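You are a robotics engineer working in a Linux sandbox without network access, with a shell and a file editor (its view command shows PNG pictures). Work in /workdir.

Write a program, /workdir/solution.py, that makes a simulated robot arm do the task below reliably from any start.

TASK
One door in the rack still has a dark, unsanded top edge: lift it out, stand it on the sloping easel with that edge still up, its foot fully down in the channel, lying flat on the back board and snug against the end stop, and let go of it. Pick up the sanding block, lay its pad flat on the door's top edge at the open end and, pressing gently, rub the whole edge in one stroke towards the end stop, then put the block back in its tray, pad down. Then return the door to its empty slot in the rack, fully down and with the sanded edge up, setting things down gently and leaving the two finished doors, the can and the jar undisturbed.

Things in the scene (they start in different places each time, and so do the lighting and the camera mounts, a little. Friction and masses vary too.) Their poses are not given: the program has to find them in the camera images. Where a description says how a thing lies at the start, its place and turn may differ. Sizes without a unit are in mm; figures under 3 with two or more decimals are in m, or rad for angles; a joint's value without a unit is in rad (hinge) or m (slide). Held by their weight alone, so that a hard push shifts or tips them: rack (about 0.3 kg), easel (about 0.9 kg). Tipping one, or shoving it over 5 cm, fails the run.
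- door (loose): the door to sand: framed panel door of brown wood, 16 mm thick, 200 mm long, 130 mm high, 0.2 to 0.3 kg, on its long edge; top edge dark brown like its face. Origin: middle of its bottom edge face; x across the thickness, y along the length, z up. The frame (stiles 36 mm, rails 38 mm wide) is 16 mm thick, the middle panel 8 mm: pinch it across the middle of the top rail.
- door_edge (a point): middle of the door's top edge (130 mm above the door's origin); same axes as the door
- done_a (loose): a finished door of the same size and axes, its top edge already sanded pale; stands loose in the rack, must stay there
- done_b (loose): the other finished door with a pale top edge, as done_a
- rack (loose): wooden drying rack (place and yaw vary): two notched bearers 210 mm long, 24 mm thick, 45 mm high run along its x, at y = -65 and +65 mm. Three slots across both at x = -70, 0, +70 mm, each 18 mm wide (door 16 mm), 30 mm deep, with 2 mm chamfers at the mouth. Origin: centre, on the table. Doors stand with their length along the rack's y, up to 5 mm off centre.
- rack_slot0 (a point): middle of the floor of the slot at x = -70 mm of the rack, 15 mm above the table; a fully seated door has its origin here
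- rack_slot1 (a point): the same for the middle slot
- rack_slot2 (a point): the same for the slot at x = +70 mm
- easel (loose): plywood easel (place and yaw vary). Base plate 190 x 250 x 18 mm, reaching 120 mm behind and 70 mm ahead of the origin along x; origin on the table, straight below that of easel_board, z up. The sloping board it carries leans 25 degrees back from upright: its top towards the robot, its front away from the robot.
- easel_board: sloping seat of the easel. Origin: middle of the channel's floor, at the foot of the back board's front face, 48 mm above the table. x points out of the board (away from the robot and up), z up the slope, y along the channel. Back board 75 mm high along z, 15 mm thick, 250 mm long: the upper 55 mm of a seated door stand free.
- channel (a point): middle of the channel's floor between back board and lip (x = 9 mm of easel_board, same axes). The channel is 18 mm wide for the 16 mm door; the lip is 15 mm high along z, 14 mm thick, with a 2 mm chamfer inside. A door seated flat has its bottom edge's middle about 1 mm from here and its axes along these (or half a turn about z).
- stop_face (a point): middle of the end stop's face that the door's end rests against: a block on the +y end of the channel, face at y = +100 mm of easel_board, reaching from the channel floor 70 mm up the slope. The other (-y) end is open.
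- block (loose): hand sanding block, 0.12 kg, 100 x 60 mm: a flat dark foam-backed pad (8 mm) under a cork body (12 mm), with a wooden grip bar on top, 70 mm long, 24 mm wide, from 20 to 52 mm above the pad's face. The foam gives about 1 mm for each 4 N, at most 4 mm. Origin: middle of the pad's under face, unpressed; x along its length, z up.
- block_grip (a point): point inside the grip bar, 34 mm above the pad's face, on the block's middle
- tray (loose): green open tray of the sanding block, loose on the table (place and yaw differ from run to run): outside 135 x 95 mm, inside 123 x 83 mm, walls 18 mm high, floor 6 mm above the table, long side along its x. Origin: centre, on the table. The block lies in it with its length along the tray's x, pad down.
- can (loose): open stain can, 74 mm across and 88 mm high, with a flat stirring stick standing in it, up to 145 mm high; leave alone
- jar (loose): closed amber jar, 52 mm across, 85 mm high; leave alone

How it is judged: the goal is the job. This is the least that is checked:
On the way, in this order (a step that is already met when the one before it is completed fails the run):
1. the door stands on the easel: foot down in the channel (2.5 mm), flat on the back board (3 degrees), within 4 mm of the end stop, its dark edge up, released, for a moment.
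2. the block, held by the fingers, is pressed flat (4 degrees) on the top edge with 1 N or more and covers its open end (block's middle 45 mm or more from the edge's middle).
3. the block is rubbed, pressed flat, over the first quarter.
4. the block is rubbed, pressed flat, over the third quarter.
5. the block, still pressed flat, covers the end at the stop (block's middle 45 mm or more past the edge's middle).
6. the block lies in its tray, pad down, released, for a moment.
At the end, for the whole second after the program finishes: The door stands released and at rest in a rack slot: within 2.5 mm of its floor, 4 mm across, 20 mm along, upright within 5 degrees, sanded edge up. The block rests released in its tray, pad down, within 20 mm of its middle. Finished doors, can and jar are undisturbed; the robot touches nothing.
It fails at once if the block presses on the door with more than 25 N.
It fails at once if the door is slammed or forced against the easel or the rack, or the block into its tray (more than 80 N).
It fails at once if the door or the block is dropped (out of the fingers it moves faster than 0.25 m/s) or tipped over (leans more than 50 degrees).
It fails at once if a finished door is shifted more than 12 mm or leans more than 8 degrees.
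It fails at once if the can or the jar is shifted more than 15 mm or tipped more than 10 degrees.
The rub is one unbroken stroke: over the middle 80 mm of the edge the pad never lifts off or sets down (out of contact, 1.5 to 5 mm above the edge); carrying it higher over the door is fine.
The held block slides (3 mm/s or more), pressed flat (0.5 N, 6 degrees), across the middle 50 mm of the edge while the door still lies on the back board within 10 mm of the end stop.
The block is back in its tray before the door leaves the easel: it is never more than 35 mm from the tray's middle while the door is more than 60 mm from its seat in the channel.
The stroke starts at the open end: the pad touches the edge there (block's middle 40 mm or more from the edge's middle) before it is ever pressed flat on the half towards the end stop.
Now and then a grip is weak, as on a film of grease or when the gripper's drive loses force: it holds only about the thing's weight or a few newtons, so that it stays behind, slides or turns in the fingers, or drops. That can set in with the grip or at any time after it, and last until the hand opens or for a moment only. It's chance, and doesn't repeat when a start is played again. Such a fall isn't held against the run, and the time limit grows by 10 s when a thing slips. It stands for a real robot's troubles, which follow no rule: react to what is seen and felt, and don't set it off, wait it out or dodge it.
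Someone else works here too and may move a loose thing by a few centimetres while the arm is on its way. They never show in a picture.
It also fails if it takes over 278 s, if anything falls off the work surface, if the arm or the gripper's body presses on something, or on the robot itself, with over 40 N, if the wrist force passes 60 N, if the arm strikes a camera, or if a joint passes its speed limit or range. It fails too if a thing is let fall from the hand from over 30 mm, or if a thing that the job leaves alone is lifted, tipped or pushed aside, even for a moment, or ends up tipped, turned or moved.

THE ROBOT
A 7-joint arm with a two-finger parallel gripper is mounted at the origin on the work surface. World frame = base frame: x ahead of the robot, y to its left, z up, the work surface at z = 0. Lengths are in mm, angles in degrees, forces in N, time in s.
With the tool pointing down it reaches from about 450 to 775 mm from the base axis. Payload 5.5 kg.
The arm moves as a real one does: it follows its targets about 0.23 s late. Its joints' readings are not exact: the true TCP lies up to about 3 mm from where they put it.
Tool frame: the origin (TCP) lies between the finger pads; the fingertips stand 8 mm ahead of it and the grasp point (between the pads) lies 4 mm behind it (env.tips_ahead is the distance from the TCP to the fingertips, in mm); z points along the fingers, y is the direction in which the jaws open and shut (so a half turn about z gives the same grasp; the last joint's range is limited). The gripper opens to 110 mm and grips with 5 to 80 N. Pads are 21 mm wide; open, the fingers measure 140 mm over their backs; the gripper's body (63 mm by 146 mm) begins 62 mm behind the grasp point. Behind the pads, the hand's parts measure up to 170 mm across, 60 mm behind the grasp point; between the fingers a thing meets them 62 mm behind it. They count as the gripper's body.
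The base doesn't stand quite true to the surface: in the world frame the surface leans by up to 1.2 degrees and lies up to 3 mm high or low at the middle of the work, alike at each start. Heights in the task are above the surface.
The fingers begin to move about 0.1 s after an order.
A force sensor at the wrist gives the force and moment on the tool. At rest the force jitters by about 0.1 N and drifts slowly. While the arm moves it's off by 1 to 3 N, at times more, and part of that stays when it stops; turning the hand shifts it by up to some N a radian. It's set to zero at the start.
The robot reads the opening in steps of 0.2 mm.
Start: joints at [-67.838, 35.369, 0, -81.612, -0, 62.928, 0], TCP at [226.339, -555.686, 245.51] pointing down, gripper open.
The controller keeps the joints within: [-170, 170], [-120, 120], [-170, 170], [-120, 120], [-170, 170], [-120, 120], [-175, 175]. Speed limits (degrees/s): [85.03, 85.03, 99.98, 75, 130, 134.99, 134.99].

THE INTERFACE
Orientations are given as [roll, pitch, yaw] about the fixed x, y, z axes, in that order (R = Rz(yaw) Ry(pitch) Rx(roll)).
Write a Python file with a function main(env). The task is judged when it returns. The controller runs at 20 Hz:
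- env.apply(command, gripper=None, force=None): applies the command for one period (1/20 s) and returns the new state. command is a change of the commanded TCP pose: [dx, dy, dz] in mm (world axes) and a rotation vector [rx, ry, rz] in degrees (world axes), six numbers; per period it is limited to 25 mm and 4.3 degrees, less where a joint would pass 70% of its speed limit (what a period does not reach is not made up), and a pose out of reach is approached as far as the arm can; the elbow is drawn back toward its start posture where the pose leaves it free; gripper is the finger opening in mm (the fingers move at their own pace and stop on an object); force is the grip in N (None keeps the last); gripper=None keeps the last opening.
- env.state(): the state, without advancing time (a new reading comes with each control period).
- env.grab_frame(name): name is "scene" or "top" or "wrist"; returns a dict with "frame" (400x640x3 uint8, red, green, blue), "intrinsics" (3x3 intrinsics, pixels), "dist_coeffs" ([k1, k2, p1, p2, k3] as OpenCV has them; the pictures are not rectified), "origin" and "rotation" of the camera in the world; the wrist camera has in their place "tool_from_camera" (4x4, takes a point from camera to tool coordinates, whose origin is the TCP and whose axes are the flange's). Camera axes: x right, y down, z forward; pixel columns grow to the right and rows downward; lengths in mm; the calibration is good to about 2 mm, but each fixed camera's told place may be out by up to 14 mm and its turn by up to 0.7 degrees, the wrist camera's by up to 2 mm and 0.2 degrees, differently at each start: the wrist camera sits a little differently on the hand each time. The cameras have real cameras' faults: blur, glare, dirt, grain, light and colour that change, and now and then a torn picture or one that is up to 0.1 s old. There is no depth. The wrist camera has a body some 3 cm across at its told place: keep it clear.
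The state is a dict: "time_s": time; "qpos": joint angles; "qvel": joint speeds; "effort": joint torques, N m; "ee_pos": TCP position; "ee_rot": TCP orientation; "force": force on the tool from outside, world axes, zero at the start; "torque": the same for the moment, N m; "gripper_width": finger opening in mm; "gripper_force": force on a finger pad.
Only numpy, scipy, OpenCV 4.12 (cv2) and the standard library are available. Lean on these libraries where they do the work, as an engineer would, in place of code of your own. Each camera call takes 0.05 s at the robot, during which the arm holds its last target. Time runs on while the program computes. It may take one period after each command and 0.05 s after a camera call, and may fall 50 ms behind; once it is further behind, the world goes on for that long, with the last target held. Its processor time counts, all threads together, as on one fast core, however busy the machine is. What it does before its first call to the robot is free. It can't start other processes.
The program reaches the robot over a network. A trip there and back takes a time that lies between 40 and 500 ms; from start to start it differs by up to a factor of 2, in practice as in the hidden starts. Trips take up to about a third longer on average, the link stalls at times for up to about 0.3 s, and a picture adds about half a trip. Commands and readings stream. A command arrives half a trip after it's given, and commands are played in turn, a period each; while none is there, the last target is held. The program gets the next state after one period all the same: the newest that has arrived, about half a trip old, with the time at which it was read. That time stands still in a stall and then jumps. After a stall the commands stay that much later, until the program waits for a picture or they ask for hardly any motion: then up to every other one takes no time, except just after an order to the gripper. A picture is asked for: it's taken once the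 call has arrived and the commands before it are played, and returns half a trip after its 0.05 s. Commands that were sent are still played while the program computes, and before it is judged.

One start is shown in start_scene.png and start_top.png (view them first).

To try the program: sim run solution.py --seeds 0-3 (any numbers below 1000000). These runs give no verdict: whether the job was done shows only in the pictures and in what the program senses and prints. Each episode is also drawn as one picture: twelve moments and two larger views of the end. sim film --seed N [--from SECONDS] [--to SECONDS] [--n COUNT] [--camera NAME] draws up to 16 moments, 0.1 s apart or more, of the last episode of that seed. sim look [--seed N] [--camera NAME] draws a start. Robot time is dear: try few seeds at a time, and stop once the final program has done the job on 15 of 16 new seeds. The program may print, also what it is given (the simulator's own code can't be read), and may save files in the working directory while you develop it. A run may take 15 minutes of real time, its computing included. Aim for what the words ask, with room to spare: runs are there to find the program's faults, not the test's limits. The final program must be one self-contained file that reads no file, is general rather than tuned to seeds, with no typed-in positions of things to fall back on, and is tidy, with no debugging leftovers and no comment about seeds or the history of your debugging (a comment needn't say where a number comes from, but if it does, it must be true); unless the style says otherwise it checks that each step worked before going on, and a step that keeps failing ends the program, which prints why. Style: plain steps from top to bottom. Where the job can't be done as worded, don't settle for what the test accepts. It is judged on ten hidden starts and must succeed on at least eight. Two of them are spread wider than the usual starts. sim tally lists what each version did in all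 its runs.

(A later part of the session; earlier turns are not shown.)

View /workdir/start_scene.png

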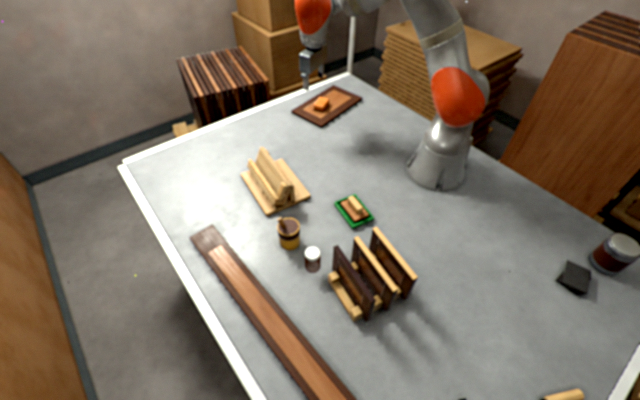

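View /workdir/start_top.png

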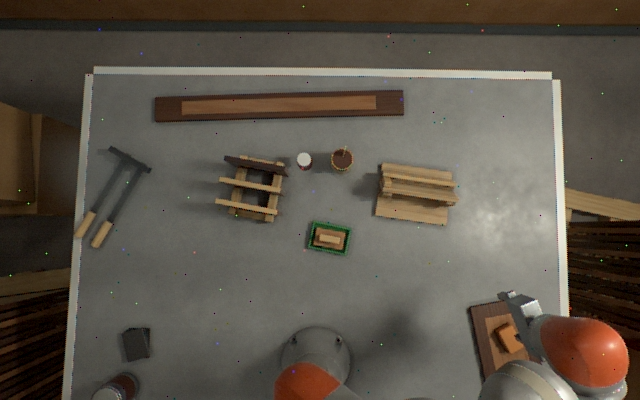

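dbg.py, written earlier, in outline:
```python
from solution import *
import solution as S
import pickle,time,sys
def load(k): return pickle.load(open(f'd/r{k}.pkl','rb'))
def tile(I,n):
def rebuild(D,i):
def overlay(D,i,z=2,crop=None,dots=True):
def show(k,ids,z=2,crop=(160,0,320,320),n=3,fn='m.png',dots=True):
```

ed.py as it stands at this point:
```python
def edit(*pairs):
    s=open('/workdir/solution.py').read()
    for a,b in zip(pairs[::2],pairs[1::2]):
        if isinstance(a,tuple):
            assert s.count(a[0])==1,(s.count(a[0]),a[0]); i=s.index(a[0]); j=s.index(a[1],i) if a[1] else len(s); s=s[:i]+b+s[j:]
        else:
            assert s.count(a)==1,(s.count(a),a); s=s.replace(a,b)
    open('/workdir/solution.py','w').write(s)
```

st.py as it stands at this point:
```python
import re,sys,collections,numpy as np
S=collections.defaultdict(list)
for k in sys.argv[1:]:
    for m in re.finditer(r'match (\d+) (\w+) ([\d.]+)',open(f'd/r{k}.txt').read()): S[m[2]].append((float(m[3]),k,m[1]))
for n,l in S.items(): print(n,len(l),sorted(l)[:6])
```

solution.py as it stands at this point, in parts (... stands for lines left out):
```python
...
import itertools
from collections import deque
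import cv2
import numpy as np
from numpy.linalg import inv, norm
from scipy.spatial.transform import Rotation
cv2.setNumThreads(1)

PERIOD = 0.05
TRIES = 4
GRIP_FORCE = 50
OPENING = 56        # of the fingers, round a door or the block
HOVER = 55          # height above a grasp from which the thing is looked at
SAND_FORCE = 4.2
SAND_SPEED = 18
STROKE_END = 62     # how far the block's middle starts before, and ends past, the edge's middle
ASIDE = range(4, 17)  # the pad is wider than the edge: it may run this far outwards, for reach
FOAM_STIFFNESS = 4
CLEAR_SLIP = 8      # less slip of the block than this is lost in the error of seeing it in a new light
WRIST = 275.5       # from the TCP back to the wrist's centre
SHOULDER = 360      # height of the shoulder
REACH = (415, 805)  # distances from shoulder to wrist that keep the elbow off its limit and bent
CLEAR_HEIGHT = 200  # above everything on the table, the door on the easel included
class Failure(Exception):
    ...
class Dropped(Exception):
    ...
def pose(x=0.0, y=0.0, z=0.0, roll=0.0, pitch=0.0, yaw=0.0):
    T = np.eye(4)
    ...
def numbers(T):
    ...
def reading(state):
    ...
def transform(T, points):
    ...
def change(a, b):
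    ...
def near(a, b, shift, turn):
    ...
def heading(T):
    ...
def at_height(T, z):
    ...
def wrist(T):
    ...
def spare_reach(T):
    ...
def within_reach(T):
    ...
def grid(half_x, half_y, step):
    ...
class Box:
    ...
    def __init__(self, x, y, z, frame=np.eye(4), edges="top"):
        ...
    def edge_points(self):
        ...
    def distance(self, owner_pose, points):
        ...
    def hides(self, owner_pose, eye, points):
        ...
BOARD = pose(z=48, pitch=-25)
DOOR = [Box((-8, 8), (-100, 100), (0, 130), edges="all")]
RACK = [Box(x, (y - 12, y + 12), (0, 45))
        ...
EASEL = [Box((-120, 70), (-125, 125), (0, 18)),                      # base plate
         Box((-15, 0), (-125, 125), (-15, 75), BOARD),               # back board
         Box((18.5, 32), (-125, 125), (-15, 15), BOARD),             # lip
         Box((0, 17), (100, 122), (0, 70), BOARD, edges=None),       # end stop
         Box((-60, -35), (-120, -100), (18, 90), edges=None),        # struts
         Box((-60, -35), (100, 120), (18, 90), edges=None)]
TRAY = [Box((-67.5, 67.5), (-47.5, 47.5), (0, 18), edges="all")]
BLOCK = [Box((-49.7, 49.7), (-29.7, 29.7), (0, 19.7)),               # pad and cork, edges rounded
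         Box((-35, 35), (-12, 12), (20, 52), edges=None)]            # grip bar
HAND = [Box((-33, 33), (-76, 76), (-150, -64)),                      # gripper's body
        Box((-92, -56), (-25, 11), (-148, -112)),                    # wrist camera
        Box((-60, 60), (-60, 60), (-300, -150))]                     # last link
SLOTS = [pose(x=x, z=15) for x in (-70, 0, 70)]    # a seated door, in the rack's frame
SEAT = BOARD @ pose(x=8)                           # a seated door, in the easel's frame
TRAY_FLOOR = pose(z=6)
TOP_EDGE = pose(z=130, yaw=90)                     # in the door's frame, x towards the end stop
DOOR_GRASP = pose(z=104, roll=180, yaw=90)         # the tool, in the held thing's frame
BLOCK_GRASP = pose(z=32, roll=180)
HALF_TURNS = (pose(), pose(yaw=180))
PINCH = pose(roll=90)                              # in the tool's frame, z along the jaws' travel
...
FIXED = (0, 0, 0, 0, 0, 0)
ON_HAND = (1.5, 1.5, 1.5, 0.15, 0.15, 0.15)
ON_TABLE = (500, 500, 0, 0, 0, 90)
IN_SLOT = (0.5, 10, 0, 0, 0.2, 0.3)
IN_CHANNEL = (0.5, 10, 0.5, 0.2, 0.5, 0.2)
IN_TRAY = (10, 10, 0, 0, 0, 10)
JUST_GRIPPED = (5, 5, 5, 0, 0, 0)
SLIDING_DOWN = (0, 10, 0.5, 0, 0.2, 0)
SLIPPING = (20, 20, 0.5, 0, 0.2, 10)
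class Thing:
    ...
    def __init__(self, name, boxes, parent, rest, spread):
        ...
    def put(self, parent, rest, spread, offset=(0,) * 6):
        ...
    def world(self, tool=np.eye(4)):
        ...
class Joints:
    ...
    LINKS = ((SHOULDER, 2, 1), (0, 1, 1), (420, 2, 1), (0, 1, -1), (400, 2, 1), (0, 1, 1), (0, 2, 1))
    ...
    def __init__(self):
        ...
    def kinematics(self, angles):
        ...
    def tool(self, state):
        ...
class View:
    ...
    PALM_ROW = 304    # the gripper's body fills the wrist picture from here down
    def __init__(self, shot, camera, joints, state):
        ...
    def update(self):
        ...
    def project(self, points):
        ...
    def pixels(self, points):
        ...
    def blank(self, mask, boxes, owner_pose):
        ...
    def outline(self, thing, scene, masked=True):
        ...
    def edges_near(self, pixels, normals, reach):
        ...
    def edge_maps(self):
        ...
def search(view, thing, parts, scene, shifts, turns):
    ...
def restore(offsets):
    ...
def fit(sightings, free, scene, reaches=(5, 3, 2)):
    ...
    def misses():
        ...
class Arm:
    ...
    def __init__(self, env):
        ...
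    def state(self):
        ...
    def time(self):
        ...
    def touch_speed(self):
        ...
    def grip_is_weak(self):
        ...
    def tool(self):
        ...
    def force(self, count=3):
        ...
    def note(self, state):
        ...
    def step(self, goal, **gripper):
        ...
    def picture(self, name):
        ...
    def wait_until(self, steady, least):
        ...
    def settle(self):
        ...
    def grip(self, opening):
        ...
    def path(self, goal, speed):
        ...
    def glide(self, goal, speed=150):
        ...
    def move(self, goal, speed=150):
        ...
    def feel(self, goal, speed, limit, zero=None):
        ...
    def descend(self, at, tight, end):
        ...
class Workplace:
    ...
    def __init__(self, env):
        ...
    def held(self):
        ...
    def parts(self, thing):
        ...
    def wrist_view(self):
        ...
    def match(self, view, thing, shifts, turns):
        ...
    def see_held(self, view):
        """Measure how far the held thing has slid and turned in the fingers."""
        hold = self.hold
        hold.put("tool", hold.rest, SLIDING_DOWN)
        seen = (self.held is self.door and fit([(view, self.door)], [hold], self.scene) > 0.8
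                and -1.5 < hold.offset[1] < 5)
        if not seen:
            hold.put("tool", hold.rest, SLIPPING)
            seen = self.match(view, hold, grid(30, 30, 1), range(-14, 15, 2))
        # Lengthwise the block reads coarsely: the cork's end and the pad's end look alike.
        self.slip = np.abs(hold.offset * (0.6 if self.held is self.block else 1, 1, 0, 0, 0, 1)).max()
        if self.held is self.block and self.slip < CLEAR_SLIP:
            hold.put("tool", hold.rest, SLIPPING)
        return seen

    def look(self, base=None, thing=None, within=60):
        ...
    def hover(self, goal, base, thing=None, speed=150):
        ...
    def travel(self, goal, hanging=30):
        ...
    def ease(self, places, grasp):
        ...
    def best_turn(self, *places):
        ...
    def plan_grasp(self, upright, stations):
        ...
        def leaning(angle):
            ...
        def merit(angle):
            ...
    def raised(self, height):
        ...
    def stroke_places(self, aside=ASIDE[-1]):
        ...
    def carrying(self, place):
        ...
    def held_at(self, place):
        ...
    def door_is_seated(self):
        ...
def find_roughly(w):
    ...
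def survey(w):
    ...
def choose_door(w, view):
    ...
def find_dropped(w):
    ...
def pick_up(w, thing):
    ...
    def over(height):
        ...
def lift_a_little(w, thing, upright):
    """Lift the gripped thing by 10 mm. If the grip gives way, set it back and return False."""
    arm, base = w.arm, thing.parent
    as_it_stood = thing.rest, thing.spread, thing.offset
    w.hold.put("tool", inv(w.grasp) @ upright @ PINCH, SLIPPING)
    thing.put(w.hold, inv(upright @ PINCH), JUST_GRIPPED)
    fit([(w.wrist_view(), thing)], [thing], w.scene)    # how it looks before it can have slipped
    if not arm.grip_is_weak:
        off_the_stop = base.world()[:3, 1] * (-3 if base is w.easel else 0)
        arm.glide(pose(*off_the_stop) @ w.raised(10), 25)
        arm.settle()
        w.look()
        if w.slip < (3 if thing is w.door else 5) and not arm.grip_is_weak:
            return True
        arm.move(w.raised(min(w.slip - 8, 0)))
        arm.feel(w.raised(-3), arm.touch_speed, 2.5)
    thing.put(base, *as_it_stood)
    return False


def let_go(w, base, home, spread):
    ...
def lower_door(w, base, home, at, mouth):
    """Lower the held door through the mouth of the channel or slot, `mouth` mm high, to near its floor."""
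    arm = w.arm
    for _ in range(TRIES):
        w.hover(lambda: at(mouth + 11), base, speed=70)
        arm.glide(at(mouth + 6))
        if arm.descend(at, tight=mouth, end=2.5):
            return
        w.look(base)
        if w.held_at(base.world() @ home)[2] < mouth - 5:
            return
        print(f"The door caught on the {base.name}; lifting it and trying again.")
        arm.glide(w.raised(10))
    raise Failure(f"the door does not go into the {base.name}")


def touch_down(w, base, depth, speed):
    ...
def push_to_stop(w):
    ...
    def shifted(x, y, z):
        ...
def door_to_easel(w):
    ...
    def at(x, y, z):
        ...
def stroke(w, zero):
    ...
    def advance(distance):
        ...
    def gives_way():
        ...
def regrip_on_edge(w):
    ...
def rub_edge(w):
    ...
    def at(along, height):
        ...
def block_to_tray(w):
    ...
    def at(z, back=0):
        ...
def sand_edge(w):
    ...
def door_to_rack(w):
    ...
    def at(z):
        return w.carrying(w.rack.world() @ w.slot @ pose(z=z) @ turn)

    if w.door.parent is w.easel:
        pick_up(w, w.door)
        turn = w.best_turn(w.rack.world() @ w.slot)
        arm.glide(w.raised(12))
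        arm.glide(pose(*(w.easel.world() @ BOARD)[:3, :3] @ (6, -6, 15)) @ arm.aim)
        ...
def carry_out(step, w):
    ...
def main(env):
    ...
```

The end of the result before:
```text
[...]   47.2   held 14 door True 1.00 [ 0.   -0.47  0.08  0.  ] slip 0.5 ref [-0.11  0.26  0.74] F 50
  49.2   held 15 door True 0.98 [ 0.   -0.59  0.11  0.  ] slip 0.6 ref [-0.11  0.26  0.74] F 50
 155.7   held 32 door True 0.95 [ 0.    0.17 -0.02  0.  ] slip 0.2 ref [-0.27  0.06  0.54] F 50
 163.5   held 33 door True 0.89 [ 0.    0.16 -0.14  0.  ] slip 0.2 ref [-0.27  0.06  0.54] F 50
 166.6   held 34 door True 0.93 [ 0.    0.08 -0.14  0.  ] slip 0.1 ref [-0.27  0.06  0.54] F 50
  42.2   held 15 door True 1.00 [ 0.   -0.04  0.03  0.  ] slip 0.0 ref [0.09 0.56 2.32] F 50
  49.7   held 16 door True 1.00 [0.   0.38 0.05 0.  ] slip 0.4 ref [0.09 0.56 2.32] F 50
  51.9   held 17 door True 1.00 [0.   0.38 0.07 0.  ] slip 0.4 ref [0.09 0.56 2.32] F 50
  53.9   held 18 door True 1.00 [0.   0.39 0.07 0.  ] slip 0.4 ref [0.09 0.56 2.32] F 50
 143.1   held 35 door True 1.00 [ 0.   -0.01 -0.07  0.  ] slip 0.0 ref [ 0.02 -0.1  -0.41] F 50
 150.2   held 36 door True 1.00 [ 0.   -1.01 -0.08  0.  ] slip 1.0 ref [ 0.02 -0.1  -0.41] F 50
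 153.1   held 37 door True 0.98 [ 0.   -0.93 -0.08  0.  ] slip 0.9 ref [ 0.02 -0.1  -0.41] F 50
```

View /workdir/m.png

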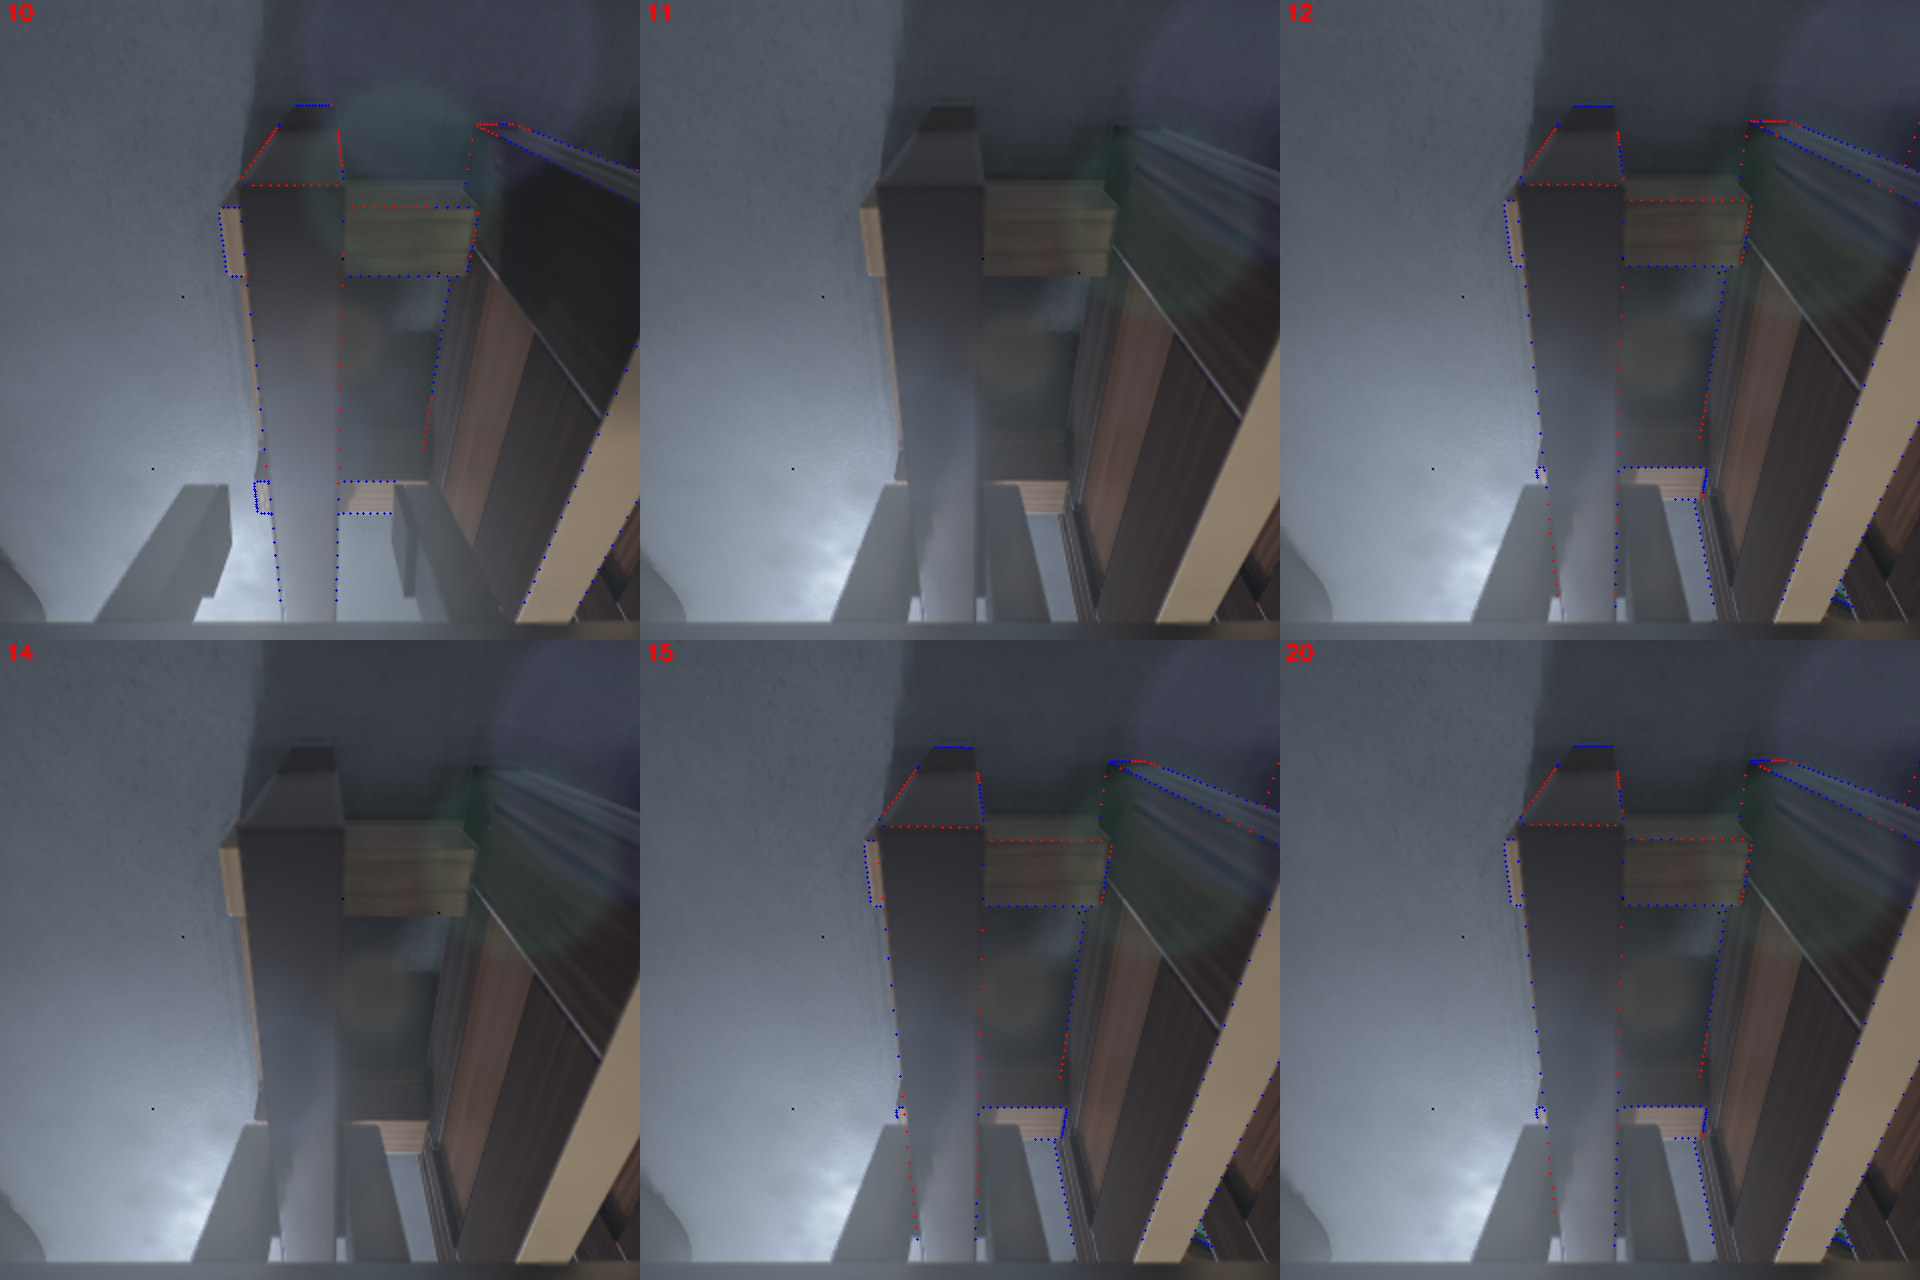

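```bash
cd /workdir && cat > t13.py <<'E'
from dbg import *
import re
def grasps(k):
    "ref shot, lean, name, [held shots]"
    out=[];lean=0;cur=None;last=None
    for l in open(f'd/r{k}.txt'):
        m=re.search(r'plan lean (-?\d+)',l)
        if m: lean=int(m[1])
        m=re.search(r'held (\d+) (\w+) .* slip ([\d.]+) ref (\[.*\])',l)
        if m:
            if m[4]!=last: cur=[int(m[1])-1,lean,m[2],[]]; out.append(cur); last=m[4]
            cur[3].append((int(m[1]),float(m[3])))
    return out
class E:
    def __init__(s,st): s.st=st
    def state(s): return s.st
def setup(D,ref,lean,name,first):
    v,scene=rebuild(D,first)
    w=Workplace(E(D['shots'][first][2])); w.camera=v.camera; w.arm.joints=v.joints
    up=DOOR_GRASP if name=='door' else BLOCK_GRASP
    w.grasp=pose(z=11*abs(np.sin(np.radians(lean))))@up@pose(pitch=lean)
    t=w.block if name=='block' else w.doors[0]; w.door=w.doors[0]; w.scene=[t]
    w.hold.put("tool", inv(w.grasp) @ up @ PINCH, SLIPPING)
    t.put(w.hold, inv(up @ PINCH), JUST_GRIPPED)
    V=lambda i: View(D['shots'][i][1],w.camera,w.arm.joints,D['shots'][i][2])
    return w,t,V
if __name__=='__main__':
  for k in (20,17,16):
    D=load(k)
    for ref,lean,name,H in grasps(k)[:3]:
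        w,t,V=setup(D,ref,lean,name,H[0][0]); v=V(ref); print(k,ref,lean,name,v.faint)
        for _ in range(4): s=fit([(v,t)],[t],w.scene); print('  ref',t.offset[:3],round(s,2))
        for i,old in [(ref,0)]+H:
            r=w.see_held(V(i)); print('  ',i,r,w.hold.offset,round(w.slip,1),old)
E
python t13.py
```

```text
20 11 20 door 1.0797691
  ref [ 0.69  0.38 -2.14] 0.73
  ref [ 0.69  0.38 -2.12] 0.74
  ref [ 0.69  0.38 -2.13] 0.74
  ref [ 0.69  0.38 -2.12] 0.74
   11 True [-0.26 -1.8   0.11  0.    0.15 -0.13] 1.8 0
   12 True [-0.62 -3.94  0.21  0.    0.18 -0.27] 3.9 3.9
20 14 20 door 1.0770413
  ref [ 0.71  0.78 -2.43] 0.75
  ref [ 0.71  0.79 -2.42] 0.75
  ref [ 0.71  0.79 -2.42] 0.75
  ref [ 0.71  0.79 -2.44] 0.75
   14 True [-0.16 -0.94  0.02  0.    0.08 -0.13] 0.9 0
   15 True [-0.82 -5.01  0.25  0.    0.18 -0.37] 5.0 5.2
20 19 20 door 1.0734804
  ref [ 0.67  0.34 -1.95] 0.77
  ref [ 0.67  0.35 -1.95] 0.76
  ref [ 0.68  0.35 -1.96] 0.76
  ref [ 0.68  0.35 -1.96] 0.76
   19 True [ 0.   -0.1  -0.06  0.    0.07  0.  ] 0.1 0
   20 True [-0.56 -3.68  0.16  0.    0.17 -0.25] 3.7 3.6
17 11 0 door 3.0728066
  ref [-0.52  1.41  5.83] 0.86
  ref [-0.54  1.44  5.98] 0.86
  ref [-0.54  1.44  5.97] 0.86
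  ref [-0.54  1.44  5.98] 0.86
   11 True [ 0.   -0.06  0.04  0.   -0.02  0.  ] 0.1 0
   12 True [ 0.   -0.08  0.07  0.   -0.04  0.  ] 0.1 1.8
   13 True [ 0.   -0.16 -0.27  0.   -0.02  0.  ] 0.2 0.2
   14 True [-1.33  4.75 -0.52  0.   -0.04  0.2 ] 4.7 0.2
   15 True [ 0.   -0.22 -0.    0.    0.    0.  ] 0.2 0.2
17 20 20 block 2.2920494
  ref [-0.24  0.11  0.45] 1.0
  ref [-0.25  0.12  0.46] 1.0
  ref [-0.25  0.11  0.46] 1.0
  ref [-0.25  0.11  0.46] 1.0
   20 True [0. 0. 0. 0. 0. 0.] 0.5 0
   21 True [0. 0. 0. 0. 0. 0.] 0.2 0.3
   22 True [0. 0. 0. 0. 0. 0.] 1.4 2.4
   23 True [0. 0. 0. 0. 0. 0.] 1.2 2.0
   24 True [0. 0. 0. 0. 0. 0.] 1.4 2.3
   25 True [0. 0. 0. 0. 0. 0.] 1.1 1.1
   26 True [0. 0. 0. 0. 0. 0.] 0.4 0.5
   27 True [0. 0. 0. 0. 0. 0.] 0.3 0.3
17 31 0 door 1.47398
  ref [-0.01 -0.19  1.04] 1.0
  ref [-0.01 -0.2   0.99] 1.0
  ref [-0.01 -0.18  1.06] 1.0
  ref [-0.01 -0.2   0.99] 1.0
   31 True [ 0.   -0.02 -0.04  0.    0.04  0.  ] 0.0 0
   32 True [0.   0.02 0.01 0.   0.05 0.  ] 0.0 0.1
   33 True [ 0.    0.22 -0.06  0.   -0.01  0.  ] 0.2 0.2
   34 True [ 0.    0.49 -0.07  0.   -0.02  0.  ] 0.5 0.5
16 11 20 door 1.0763836
  ref [ 0.67  0.3  -2.09] 0.85
  ref [ 0.7   0.3  -2.11] 0.83
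  ref [ 0.69  0.3  -2.09] 0.82
  ref [ 0.69  0.3  -2.09] 0.83
   11 True [ 0.   -0.16 -0.05  0.    0.07  0.  ] 0.2 0
   12 True [-0.53 -3.32  0.05  0.    0.2  -0.22] 3.3 2.9
   13 True [-0.39 -3.16  0.67  0.   -0.01  0.38] 3.2 2.4
   14 True [-0.17 -3.17  0.61  0.    0.    0.15] 3.2 2.4
   15 True [-0.17 -3.56  0.68  0.   -0.01  0.02] 3.6 2.7
   16 True [-0.08 -3.88  0.6   0.    0.03 -0.15] 3.9 3.6
16 21 20 block 1.0
  ref [-1.33 -0.07 -0.52] 0.83
  ref [-1.25 -0.06 -0.53] 0.83
  ref [-1.26 -0.07 -0.52] 0.83
  ref [-1.25 -0.06 -0.52] 0.83
   21 True [0. 0. 0. 0. 0. 0.] 5.1 0
   22 True [0. 0. 0. 0. 0. 0.] 2.9 5.3
16 24 20 block 1.0
  ref [-1.37 -0.06 -0.57] 0.92
  ref [-1.41 -0.06 -0.57] 0.83
  ref [-1.4  -0.05 -0.57] 0.92
  ref [-1.41 -0.05 -0.54] 0.92
   24 True [0. 0. 0. 0. 0. 0.] 0.1 0
   25 True [0. 0. 0. 0. 0. 0.] 3.0 5.3
```

```bash
cd /workdir && for k in $(seq 2 21); do grep -H "held" d/r$k.txt | awk '{for(i=1;i<=NF;i++) if($i=="slip" && $(i+1)>=2.6) print}'; done | cut -c1-150; cat d/r21.txt | grep -v feel | cut -c1-170
```

```text
d/r14.txt:  83.7   held 21 block True 0.88 [0. 0. 0. 0.] slip 3.1 ref [ 0.01 -0.11  0.16] F 50
d/r14.txt:  91.8   held 24 block True 0.94 [0. 0. 0. 0.] slip 3.0 ref [ 0.02 -0.13  0.16] F 50
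d/r14.txt: 125.4   held 28 block True 1.00 [0. 0. 0. 0.] slip 2.9 ref [ 0.02 -0.13  0.16] F 50
d/r16.txt:  33.8   held 12 door True 0.03 [-0.37 -2.87  0.03 -0.34] slip 2.9 ref [ 0.56  0.2  -1.45] F 50
d/r16.txt:  46.7   held 15 door True 0.87 [-0.05 -2.73  0.49  0.03] slip 2.7 ref [ 0.56  0.2  -1.45] F 50
d/r16.txt:  53.2   held 16 door True 0.69 [-0.04 -3.59  0.49 -0.17] slip 3.6 ref [ 0.56  0.2  -1.45] F 50
d/r16.txt:  79.8   held 22 block True 1.00 [0. 0. 0. 0.] slip 5.3 ref [-0.69 -0.08 -0.55] F 50
d/r16.txt:  87.2   held 25 block True 1.00 [0. 0. 0. 0.] slip 5.3 ref [-1.15 -0.05 -0.53] F 50
d/r16.txt:  94.6   held 28 block True 1.00 [0. 0. 0. 0.] slip 5.4 ref [-1.12  0.   -0.52] F 50
d/r16.txt: 118.4   held 37 block True 1.00 [0. 0. 0. 0.] slip 6.8 ref [ 1.28 -0.11 -0.53] F 50
d/r16.txt: 125.9   held 40 block True 1.00 [0. 0. 0. 0.] slip 5.7 ref [-0.91 -0.1  -0.59] F 50
d/r19.txt: 120.4   held 25 block True 1.00 [0. 0. 0. 0.] slip 3.3 ref [-0.13  0.04  0.37] F 50
d/r20.txt:  33.4   held 12 door True 0.50 [-0.61 -3.93  0.21 -0.27] slip 3.9 ref [ 0.69  0.38 -2.14] F 50
d/r20.txt:  41.4   held 15 door True 0.47 [-0.84 -5.17  0.27 -0.39] slip 5.2 ref [ 0.71  0.78 -2.43] F 50
d/r20.txt:  51.9   held 20 door True 0.54 [-0.55 -3.63  0.15 -0.25] slip 3.6 ref [ 0.67  0.34 -1.95] F 50
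d/r20.txt:  59.7   held 23 door True 0.50 [-0.61 -4.    0.19 -0.26] slip 4.0 ref [ 0.67  0.39 -2.11] F 50
d/r20.txt:  67.5   held 26 door True 0.50 [-0.56 -3.64  0.12 -0.26] slip 3.6 ref [ 0.66  0.38 -2.11] F 50
d/r21.txt:  90.9   held 25 block True 0.94 [0. 0. 0. 0.] slip 3.0 ref [-0.51  0.04  1.1 ] F 50
d/r21.txt:  93.5   held 26 block True 1.00 [0. 0. 0. 0.] slip 3.2 ref [-0.51  0.04  1.1 ] F 50
d/r21.txt: 110.6   held 27 block True 1.00 [0. 0. 0. 0.] slip 3.0 ref [-0.51  0.04  1.1 ] F 50
   0.0 >> find_roughly
   1.2 >> survey
   4.9   match 4 easel 0.99 [ -1.78 -17.23  -1.8 ] 0.77s
   8.1   match 5 easel 0.99 [  6.29 -25.94  -0.09] 0.96s
  11.3   match 6 easel 0.99 [-1.42 -0.57  0.06] 0.06s
  16.0   match 7 easel 0.95 [ 1.79 -2.68  0.03] 0.03s
  19.0   match 8 easel 0.99 [-0.26  3.23 -0.08] 0.03s
  22.0   match 9 easel 0.99 [-1.51 -0.6   0.07] 0.03s
  26.0   match 10 rack 0.78 [-6.78 -8.98  2.55] 1.19s
  29.6   match 11 rack 0.96 [-2.14 -0.6  -0.04] 0.20s
  29.6 cam [ 0.44 -0.52  0.07 -0.12  0.1  -0.03] joints [ 0.    0.02 -0.06 -0.14 -0.26  0.15 -0.06] table [ 0.    0.    6.43 -0.23  1.05  0.  ] trip 0.18333333333333332 e
  29.6 >> pick_up
  29.6   plan lean 0 [(267, 190), (82, 56)]
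  32.0   match 12 rack 1.00 [-0.24  0.29  0.15] 0.21s
  32.0   match 12 door 1.00 [ 0.14 -2.87  0.    0.    0.05 -0.06] 0.04s
  39.6   match 13 rack 0.98 [-0.48  0.01 -0.07] 0.24s
  39.6   match 13 door 1.00 [ 0.35 -2.76  0.    0.    0.13 -0.02] 0.06s
  42.2   held 15 door True 1.00 [ 0.   -0.04  0.03  0.  ] slip 0.0 ref [0.09 0.56 2.32] F 50
  49.7   held 16 door True 1.00 [0.   0.38 0.05 0.  ] slip 0.4 ref [0.09 0.56 2.32] F 50
  49.7   match 16 easel 0.95 [ 0.44 -0.03 -0.01] 0.06s
  51.9   held 17 door True 1.00 [0.   0.38 0.07 0.  ] slip 0.4 ref [0.09 0.56 2.32] F 50
  51.9   match 17 easel 0.93 [0.05 0.17 0.09] 0.68s
  51.9 >> lower_door
  53.9   held 18 door True 1.00 [0.   0.39 0.07 0.  ] slip 0.4 ref [0.09 0.56 2.32] F 50
  53.9   match 18 easel 0.97 [-0.05 -0.17 -0.03] 0.04s
  59.4 >> push_to_stop
  65.9 >> let_go
  68.4   match 19 easel 1.00 [ 0.24  0.57 -0.07] 0.07s
  68.4   match 19 door 1.00 [-0.04 -0.97 -0.16  0.01 -0.07 -0.05] 0.04s
  68.4 >> pick_up
  68.4   plan lean 0 [(162, 77), (82, 27)]
  73.7   match 20 tray 1.00 [-13.01 -11.36  -3.23] 0.82s
  73.7   match 20 block 0.71 [ 8.   -2.75  0.    0.    0.   -1.88] 0.07s
  75.6   match 21 tray 1.00 [ 0.07 -0.07  0.04] 0.03s
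  75.6   match 21 block 0.67 [ 8.05 -3.09  0.    0.    0.   -1.89] 0.10s
  83.1   match 22 tray 0.63 [ 0.07 -0.23  0.25] 0.18s
  85.8   match 24 hold 1.00 [-0.21 -0.28  0.01  0.    0.01 -0.09] 0.03s
  85.8   held 24 block True 1.00 [0. 0. 0. 0.] slip 0.3 ref [-0.51  0.04  1.1 ] F 50
  85.8 >> rub_edge
  90.9   match 25 hold 0.94 [ 0.53  3.05 -0.63  0.   -0.06 -0.3 ] 1.07s
  90.9   held 25 block True 0.94 [0. 0. 0. 0.] slip 3.0 ref [-0.51  0.04  1.1 ] F 50
  90.9   match 25 easel 0.94 [-0.73 -0.1   0.16] 0.20s
  90.9   match 25 door 1.00 [-0.01 -0.8  -0.04  0.01 -0.02 -0.  ] 0.04s
  93.5   match 26 hold 1.00 [ 0.62  3.15 -0.62  0.   -0.06  0.26] 0.04s
  93.5   held 26 block True 1.00 [0. 0. 0. 0.] slip 3.2 ref [-0.51  0.04  1.1 ] F 50
  93.5   match 26 easel 0.93 [ 0.46 -0.3  -0.06] 0.65s
 100.5 >> stroke
 110.6   match 27 hold 1.00 [ 0.48  3.   -0.55  0.   -0.08 -0.37] 0.06s
 110.6   held 27 block True 1.00 [0. 0. 0. 0.] slip 3.0 ref [-0.51  0.04  1.1 ] F 50
 110.6   match 27 easel 1.00 [-0.11  0.9  -0.01] 0.11s
 111.1 >> block_to_tray
 114.4   match 28 hold 0.83 [-1.21  1.39  0.07  0.    0.    0.85] 0.80s
 114.4   held 28 block True 0.83 [0. 0. 0. 0.] slip 1.4 ref [-0.51  0.04  1.1 ] F 50
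 114.4   match 28 tray 1.00 [-0.15  0.26 -0.44] 0.04s
 117.5   match 29 hold 1.00 [-1.28 -0.17  0.1   0.   -0.03  0.09] 0.06s
 117.5   held 29 block True 1.00 [0. 0. 0. 0.] slip 0.8 ref [-0.51  0.04  1.1 ] F 50
 117.5   match 29 tray 1.00 [0.02 0.02 0.17] 0.06s
 125.6   match 30 hold 1.00 [-1.03 -0.22  0.02  0.    0.   -0.04] 0.05s
 125.6   held 30 block True 1.00 [0. 0. 0. 0.] slip 0.6 ref [-0.51  0.04  1.1 ] F 50
 125.6   match 30 tray 1.00 [ 0.06 -0.08  0.09] 0.04s
 125.6 >> let_go
 128.2   match 31 tray 1.00 [-0.05  0.03 -0.1 ] 0.05s
 128.2   match 31 block 0.67 [0.49 0.1  0.   0.   0.   0.16] 0.34s
 128.2 >> door_to_rack
 128.2 >> pick_up
 128.2   plan lean 0 [(267, 189), (82, 56)]
 132.7   match 32 easel 0.99 [ 0.02 -0.73 -0.05] 0.06s
 132.7   match 32 door 1.00 [-0.02 -0.73 -0.1   0.01 -0.08 -0.  ] 0.04s
 140.5   match 33 easel 1.00 [ 0.31 -0.01 -0.02] 0.12s
 140.5   match 33 door 1.00 [-0.05 -0.79 -0.13  0.02 -0.1  -0.06] 0.08s
 143.1   held 35 door True 1.00 [ 0.   -0.01 -0.07  0.  ] slip 0.0 ref [ 0.02 -0.1  -0.41] F 50
 150.2   held 36 door True 1.00 [ 0.   -1.01 -0.08  0.  ] slip 1.0 ref [ 0.02 -0.1  -0.41] F 50
 150.2   match 36 rack 0.97 [ 0.59 -0.19 -0.06] 0.14s
 150.2 >> lower_door
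 153.1   held 37 door True 0.98 [ 0.   -0.93 -0.08  0.  ] slip 0.9 ref [ 0.02 -0.1  -0.41] F 50
 153.1   match 37 rack 1.00 [-0.33  0.29 -0.01] 0.13s
 161.3 >> let_go
 163.9   match 38 rack 0.99 [ 0.15 -0.45  0.01] 0.13s
 163.9   match 38 door 0.97 [-0.24  0.28  0.12  0.01 -0.1   0.01] 0.04s
```

```bash
cd /workdir && grep -h -A1 "match.* hold" d/r{2,3,4,5,6,7,8,9,10,11,12,13}.txt | head -5; sim tally | tail -40; python - <<'E'
import pickle,numpy as np
for k in range(2,22):
    try: D=pickle.load(open(f'd/r{k}.pkl','rb'))
    except Exception as e: print(k,e); continue
    L=D['log']; out=[]; prev=False
    for st,a,kw in L:
        weak= 5<st['gripper_width']<28 and 0.3<st['gripper_force']<40
        if weak and not prev: t0=st['time_s']; f=[]
        if weak: f.append(st['gripper_force'])
        if prev and not weak and st['time_s']-t0>0.3: out.append((round(t0,1),round(st['time_s']-t0,1),round(np.median(f),1)))
        prev=weak
    print(k,[(float(a),float(b),float(c)) for a,b,c in out])
E
```

```text
  85.4   match 17 hold 0.97 [-1.3   2.27  0.24  0.   -0.01  2.89] 0.04s
  85.4   match 17 tray 1.00 [ 0.17  0.11 -0.12] 0.04s
  88.3   match 18 hold 0.97 [-1.51  0.85  0.33  0.    0.    2.41] 0.03s
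  88.3   match 18 tray 1.00 [-0.34 -0.31  0.1 ] 0.03s
--
version 1, p0.py: 1 runs, on seeds 0; peak wrist force 1 N, highest fall 0 mm
version 2, p1.py: 1 runs, on seeds 0; peak wrist force 2 N, highest fall 0 mm
version 3, dev.py: 1 runs, on seeds 0; peak wrist force 22 N, highest fall 0 mm
version 4, dev.py: 2 runs, on seeds 0-1; peak wrist force 13 N, highest fall 0 mm
version 5, dev.py: 4 runs, on seeds 1-4; peak wrist force 23 N, highest fall 0 mm
version 6, dev2.py: 1 runs, on seeds 5; peak wrist force 16 N, highest fall 0 mm
version 7, dev.py: 3 runs, on seeds 6-8; peak wrist force 20 N, highest fall 0 mm
version 8, dev2.py: 1 runs, on seeds 5; peak wrist force 8 N, highest fall 0 mm
version 9, dev.py: 4 runs, on seeds 9-12; peak wrist force 16 N, highest fall 0 mm
version 10, dev.py: 4 runs, on seeds 123,127,131,142; peak wrist force 19 N, highest fall 3 mm
version 11, dev.py: 2 runs, on seeds 136,142; peak wrist force 11 N, highest fall 1 mm
The program as it stands hasn't run.
2 [(102.1, 5.3, 21.0)]
3 []
4 []
5 []
6 [(114.2, 5.6, 16.5)]
7 [(92.4, 9.0, 28.4)]
8 []
9 [(134.0, 9.1, 24.7)]
10 []
11 [(31.2, 0.7, 14.7)]
12 []
13 []
14 []
15 [(85.2, 0.9, 26.0), (93.8, 17.2, 25.4)]
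16 [(126.2, 3.1, 10.8)]
17 []
18 []
19 []
20 [(47.3, 0.6, 12.7)]
21 []
```

```bash
cd /workdir && python - <<'E'
from ed import edit
edit('''        if self.held is self.block and self.slip < CLEAR_SLIP:
            hold.put("tool", hold.rest, SLIPPING)
''','''        if self.held is self.door and self.slip < 6 and hold.offset[1] < -1.5:
            self.slip = 0    # a door does not creep upwards: its distance reads poorly in dim light
        if self.slip < (CLEAR_SLIP if self.held is self.block else 0.1):
            hold.put("tool", hold.rest, SLIPPING)
''',
'''"""Lift the gripped thing by 10 mm. If the grip gives way, set it back and return False."""''',
'''"""Lift the gripped thing off its floor. If the grip gives way, set it back and return False."""''',
'''        off_the_stop = base.world()[:3, 1] * (-3 if base is w.easel else 0)
        arm.glide(pose(*off_the_stop) @ w.raised(10), 25)
''','''        off_the_stop = pose(*base.world()[:3, 1] * (-3 if base is w.easel else 0))
        floor = off_the_stop @ w.raised(-1)
        arm.glide(off_the_stop @ w.raised(TRIAL_LIFT), 25)
''',
'''        if w.slip < (3 if thing is w.door else 5) and not arm.grip_is_weak:
            return True
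        arm.move(w.raised(min(w.slip - 8, 0)))
        arm.feel(w.raised(-3), arm.touch_speed, 2.5)
''','''        if w.slip < (5 if thing is w.door else CLEAR_SLIP) and not arm.grip_is_weak:
            return True
        arm.move(w.raised(min(w.slip + 3 - TRIAL_LIFT, 0)))
        arm.feel(floor, arm.touch_speed, 2.5)
''',
'''SAND_FORCE = 4.2
''','''TRIAL_LIFT = 12     # shows whether a grip holds, while the thing is still in its slot, channel or tray
SAND_FORCE = 4.2
''',
'''        arm.glide(w.raised(12))
''','''        arm.glide(w.raised(10))
''')
E
cat solution.py wrap.py > dev.py; sim run dev.py --seeds 142 2>&1 | tail -20; grep -v feel d/r22.txt | cut -c1-170
```

```text
seed 142: ran (170.68 s, 8.47 s of it while the program computed)
  peaks (forces smoothed over 0.04 s; joint_speed as a share of its limit): {'wrist_N': 12.05, 'joint_speed': 0.52}
  printed:
    The block came down on the tray's rim; lifting it and trying again.
    The block came down on the tray's rim; lifting it and trying again.
    The block came down on the tray's rim; lifting it and trying again.
    The block came down on the tray's rim; lifting it and trying again.
    Stopped: the block does not go into its tray.
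    log 22
seed 142 drawn, picture: /workdir/pics/film_25_142.png
1 run
   0.0 >> find_roughly
   1.1 >> survey
   4.8   match 4 easel 0.95 [  6.99 -13.77   2.15] 0.38s
   7.8   match 5 easel 0.87 [-0.96 -1.47 -0.06] 0.42s
  10.9   match 6 easel 0.91 [ 2.93 -1.07 -0.06] 0.34s
  15.5   match 7 rack 0.93 [ 0.7  -8.14 -2.07] 0.80s
  19.1   match 8 rack 0.93 [ 3.16 -0.45  0.13] 0.65s
  19.1 cam [-1.74 -2.06  1.08  0.    0.12 -0.03] joints [ 0.   -0.02  0.   -0.04 -0.25  0.1  -0.08] table [ 0.    0.    6.84 -0.26  1.01  0.  ] trip 0.16106666666666666 e
  19.1 >> pick_up
  19.1   plan lean 20 [(281, 77), (89, 31)]
  23.1   match 9 rack 0.95 [ 0.16 -0.32  0.1 ] 0.18s
  23.1   match 9 door 0.99 [-0.29  4.25  0.    0.   -0.11  0.08] 0.05s
  30.7   match 10 rack 0.93 [0.04 0.09 0.11] 0.84s
  30.7   match 10 door 0.93 [-0.35  4.28  0.    0.   -0.17 -0.  ] 0.09s
  33.5   match 12 hold 0.00 [-0.63 -3.84  0.28  0.    0.17 -0.23] 0.31s
  33.5   held 12 door True 0.00 [0. 0. 0. 0.] slip 0 ref [ 0.7   0.45 -2.07] F 50
  41.4   match 13 hold 1.00 [-0.28 -3.74  0.67  0.    0.02  0.07] 0.05s
  41.4   held 13 door True 1.00 [0. 0. 0. 0.] slip 0 ref [ 0.7   0.45 -2.07] F 50
  41.4   match 13 easel 0.73 [-1.19 -1.41 -0.01] 0.24s
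  43.7   match 14 hold 0.96 [-0.15 -3.24  0.61  0.    0.04  0.19] 0.05s
  43.7   held 14 door True 0.96 [0. 0. 0. 0.] slip 0 ref [ 0.7   0.45 -2.07] F 50
  43.7   match 14 easel 0.83 [ 0.08 -0.13  0.07] 0.25s
  43.7 >> lower_door
  45.4   match 15 hold 0.96 [-0.2  -3.56  0.66  0.    0.03  0.04] 0.04s
  45.4   held 15 door True 0.96 [0. 0. 0. 0.] slip 0 ref [ 0.7   0.45 -2.07] F 50
  45.4   match 15 easel 0.91 [ 0.3   1.33 -0.06] 0.17s
  50.9 >> push_to_stop
  57.0 >> let_go
  59.4   match 16 easel 0.97 [ 0.7   0.63 -0.05] 0.07s
  59.4   match 16 door 1.00 [ 0.    0.24 -0.   -0.06 -0.06 -0.05] 0.04s
  59.4 >> pick_up
  59.4   plan lean 20 [(252, 174), (89, -2)]
  65.9   match 17 tray 1.00 [  3.65 -12.35  -5.  ] 0.14s
  65.9   match 17 block 0.94 [-5.99 -5.33  0.    0.    0.    1.65] 0.07s
  67.5   match 18 tray 1.00 [ 0.09 -0.09  0.04] 0.04s
  67.5   match 18 block 0.82 [-6.07 -5.34  0.    0.    0.    1.43] 0.13s
  74.7   match 19 tray 1.00 [-0.22 -0.04 -0.  ] 0.03s
  77.2   match 21 hold 1.00 [-4.78 -0.23  0.03  0.    0.01 -0.33] 0.29s
  77.2   held 21 block True 1.00 [0. 0. 0. 0.] slip 2.9 ref [-1.28 -0.04 -0.55] F 50
  77.2 >> rub_edge
  83.6   match 22 hold 0.95 [-0.42  0.17  0.08  0.    0.03  0.64] 0.20s
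  83.6   held 22 block True 0.95 [0. 0. 0. 0.] slip 0.6 ref [-1.28 -0.04 -0.55] F 50
  83.6   match 22 easel 0.93 [-0.66 -0.22  0.06] 0.20s
  83.6   match 22 door 0.50 [ 0.38  0.24 -0.01  0.13  0.87  0.04] 0.08s
  85.8   match 23 hold 1.00 [ 0.68  1.57 -0.42  0.   -0.03 -0.39] 0.03s
  85.8   held 23 block True 1.00 [0. 0. 0. 0.] slip 1.6 ref [-1.28 -0.04 -0.55] F 50
  85.8   match 23 easel 0.74 [-0.19 -2.69  0.05] 0.22s
  92.1 >> stroke
 102.1   match 24 hold 0.90 [-4.78  0.24  0.06  0.    0.04  0.27] 0.32s
 102.1   held 24 block True 0.90 [0. 0. 0. 0.] slip 2.9 ref [-1.28 -0.04 -0.55] F 50
 102.1   match 24 easel 0.88 [ 0.87  3.44 -0.05] 0.14s
 102.8 >> block_to_tray
 107.5   match 25 hold 0.91 [-8.98 -0.01  0.07  0.   -0.01 -0.75] 0.34s
 107.5   held 25 block True 0.91 [0. 0. 0. 0.] slip 5.4 ref [-1.28 -0.04 -0.55] F 50
 107.5   match 25 tray 1.00 [0.92 0.14 0.01] 0.04s
 110.3   match 26 hold 1.00 [-4.94 -0.3   0.07  0.    0.02 -0.11] 0.23s
 110.3   held 26 block True 1.00 [0. 0. 0. 0.] slip 3.0 ref [-1.28 -0.04 -0.55] F 50
 110.3   match 26 tray 1.00 [-0.79 -0.05 -0.02] 0.03s
 118.0   match 27 hold 1.00 [-28.13 -32.64  -0.07   0.    -0.03   0.08] 0.49s
 118.0   held 27 block True 1.00 [-28.13 -32.64  -0.07   0.08] slip 32.6 ref [-1.28 -0.04 -0.55] F 50
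 118.0   match 27 tray 1.00 [-0.19 -0.18  0.03] 0.05s
 120.0   match 28 hold 0.95 [-8.5  -0.04  0.01  0.    0.   -0.19] 0.34s
 120.0   held 28 block True 0.95 [0. 0. 0. 0.] slip 5.1 ref [-1.28 -0.04 -0.55] F 50
 120.0   match 28 tray 1.00 [ -6.21 -14.92  -0.02] 0.18s
 121.7   match 29 hold 1.00 [-14.19 -11.25   0.11   0.    -0.02   0.14] 0.54s
 121.7   held 29 block True 1.00 [-14.19 -11.25   0.11   0.14] slip 11.2 ref [-1.28 -0.04 -0.55] F 50
 121.7   match 29 tray 1.00 [ 0.07 -0.04  0.  ] 0.03s
 123.3   match 30 hold 1.00 [-4.76 -0.15  0.02  0.    0.   -0.4 ] 0.22s
 123.3   held 30 block True 1.00 [0. 0. 0. 0.] slip 2.9 ref [-1.28 -0.04 -0.55] F 50
 123.3   match 30 tray 1.00 [ 0.07 -0.1  -0.01] 0.02s
 124.8   match 31 hold 1.00 [-14.17 -11.25  -0.05   0.    -0.03  -0.01] 0.26s
 124.8   held 31 block True 1.00 [-14.17 -11.25  -0.05  -0.01] slip 11.2 ref [-1.28 -0.04 -0.55] F 50
 124.8   match 31 tray 1.00 [-0.04  0.14  0.01] 0.03s
 126.3   match 32 hold 1.00 [-4.79 -0.15  0.02  0.    0.   -0.37] 0.21s
 126.3   held 32 block True 1.00 [0. 0. 0. 0.] slip 2.9 ref [-1.28 -0.04 -0.55] F 50
 126.3   match 32 tray 1.00 [ 0.03 -0.15  0.01] 0.03s
 127.8   match 33 hold 1.00 [-5.06 -0.88  0.19  0.    0.   -0.77] 0.22s
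 127.8   held 33 block True 1.00 [0. 0. 0. 0.] slip 3.0 ref [-1.28 -0.04 -0.55] F 50
 127.8   match 33 tray 1.00 [-0.03  0.15 -0.01] 0.03s
 135.5   match 34 hold 1.00 [-28.18 -32.76  -0.12   0.    -0.04   0.05] 0.20s
 135.5   held 34 block True 1.00 [-28.18 -32.76  -0.12   0.05] slip 32.8 ref [-1.28 -0.04 -0.55] F 50
 135.5   match 34 tray 1.00 [-0.13  0.01  0.03] 0.02s
 137.5   match 35 hold 0.91 [-8.47 -0.05  0.01  0.    0.   -0.27] 0.20s
 137.5   held 35 block True 0.91 [0. 0. 0. 0.] slip 5.1 ref [-1.28 -0.04 -0.55] F 50
 137.5   match 35 tray 1.00 [ -6.2  -14.87  -0.05] 0.11s
 139.2   match 36 hold 1.00 [-28.52 -11.32   0.1    0.    -0.06  -0.07] 0.18s
 139.2   held 36 block True 1.00 [-28.52 -11.32   0.1   -0.07] slip 17.1 ref [-1.28 -0.04 -0.55] F 50
 139.2   match 36 tray 1.00 [ 0.04 -0.09  0.02] 0.02s
 140.9   match 37 hold 1.00 [-4.8  -0.31  0.02  0.   -0.   -0.54] 0.24s
 140.9   held 37 block True 1.00 [0. 0. 0. 0.] slip 2.9 ref [-1.28 -0.04 -0.55] F 50
 140.9   match 37 tray 0.89 [ 0.14 -0.03  0.02] 0.11s
 142.5   match 38 hold 1.00 [-28.5  -11.22  -0.13   0.    -0.05  -0.11] 0.20s
 142.5   held 38 block True 1.00 [-28.5  -11.22  -0.13  -0.11] slip 17.1 ref [-1.28 -0.04 -0.55] F 50
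 142.5   match 38 tray 1.00 [-0.08  0.11  0.01] 0.03s
 144.2   match 39 hold 1.00 [-4.81 -0.31  0.02  0.    0.   -0.53] 0.37s
 144.2   held 39 block True 1.00 [0. 0. 0. 0.] slip 2.9 ref [-1.28 -0.04 -0.55] F 50
 144.2   match 39 tray 0.89 [ 0.14 -0.1   0.01] 0.10s
 146.0   match 40 hold 1.00 [-5.   -0.68  0.13  0.    0.   -0.76] 0.33s
 146.0   held 40 block True 1.00 [0. 0. 0. 0.] slip 3.0 ref [-1.28 -0.04 -0.55] F 50
 146.0   match 40 tray 1.00 [-0.13  0.18 -0.02] 0.04s
 153.7   match 41 hold 1.00 [-28.14 -32.76  -0.1    0.    -0.02  -0.03] 0.38s
 153.7   held 41 block True 1.00 [-28.14 -32.76  -0.1   -0.03] slip 32.8 ref [-1.28 -0.04 -0.55] F 50
 153.7   match 41 tray 1.00 [-0.11 -0.07  0.01] 0.05s
 155.8   match 42 hold 0.91 [-8.46 -0.03  0.01  0.   -0.   -0.2 ] 0.40s
 155.8   held 42 block True 0.91 [0. 0. 0. 0.] slip 5.1 ref [-1.28 -0.04 -0.55] F 50
 155.8   match 42 tray 1.00 [ -6.17 -14.77  -0.03] 0.20s
 157.5   match 43 hold 1.00 [-28.5  -11.32   0.09   0.    -0.05  -0.1 ] 0.22s
 157.5   held 43 block True 1.00 [-28.5  -11.32   0.09  -0.1 ] slip 17.1 ref [-1.28 -0.04 -0.55] F 50
 157.5   match 43 tray 1.00 [ 0.06 -0.11  0.01] 0.04s
 159.2   match 44 hold 1.00 [-4.85 -0.3   0.02  0.    0.   -0.48] 0.27s
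 159.2   held 44 block True 1.00 [0. 0. 0. 0.] slip 2.9 ref [-1.28 -0.04 -0.55] F 50
 159.2   match 44 tray 0.90 [ 0.1  -0.06  0.02] 0.14s
 160.9   match 45 hold 1.00 [-5.   -0.75  0.15  0.    0.01 -0.86] 0.38s
 160.9   held 45 block True 1.00 [0. 0. 0. 0.] slip 3.0 ref [-1.28 -0.04 -0.55] F 50
 160.9   match 45 tray 1.00 [-0.09  0.17  0.01] 0.05s
 168.8   match 46 hold 1.00 [-28.14 -32.67  -0.06   0.    -0.03  -0.01] 0.24s
 168.8   held 46 block True 1.00 [-28.14 -32.67  -0.06  -0.01] slip 32.7 ref [-1.28 -0.04 -0.55] F 50
 168.8   match 46 tray 1.00 [-0.07  0.01  0.02] 0.03s
```

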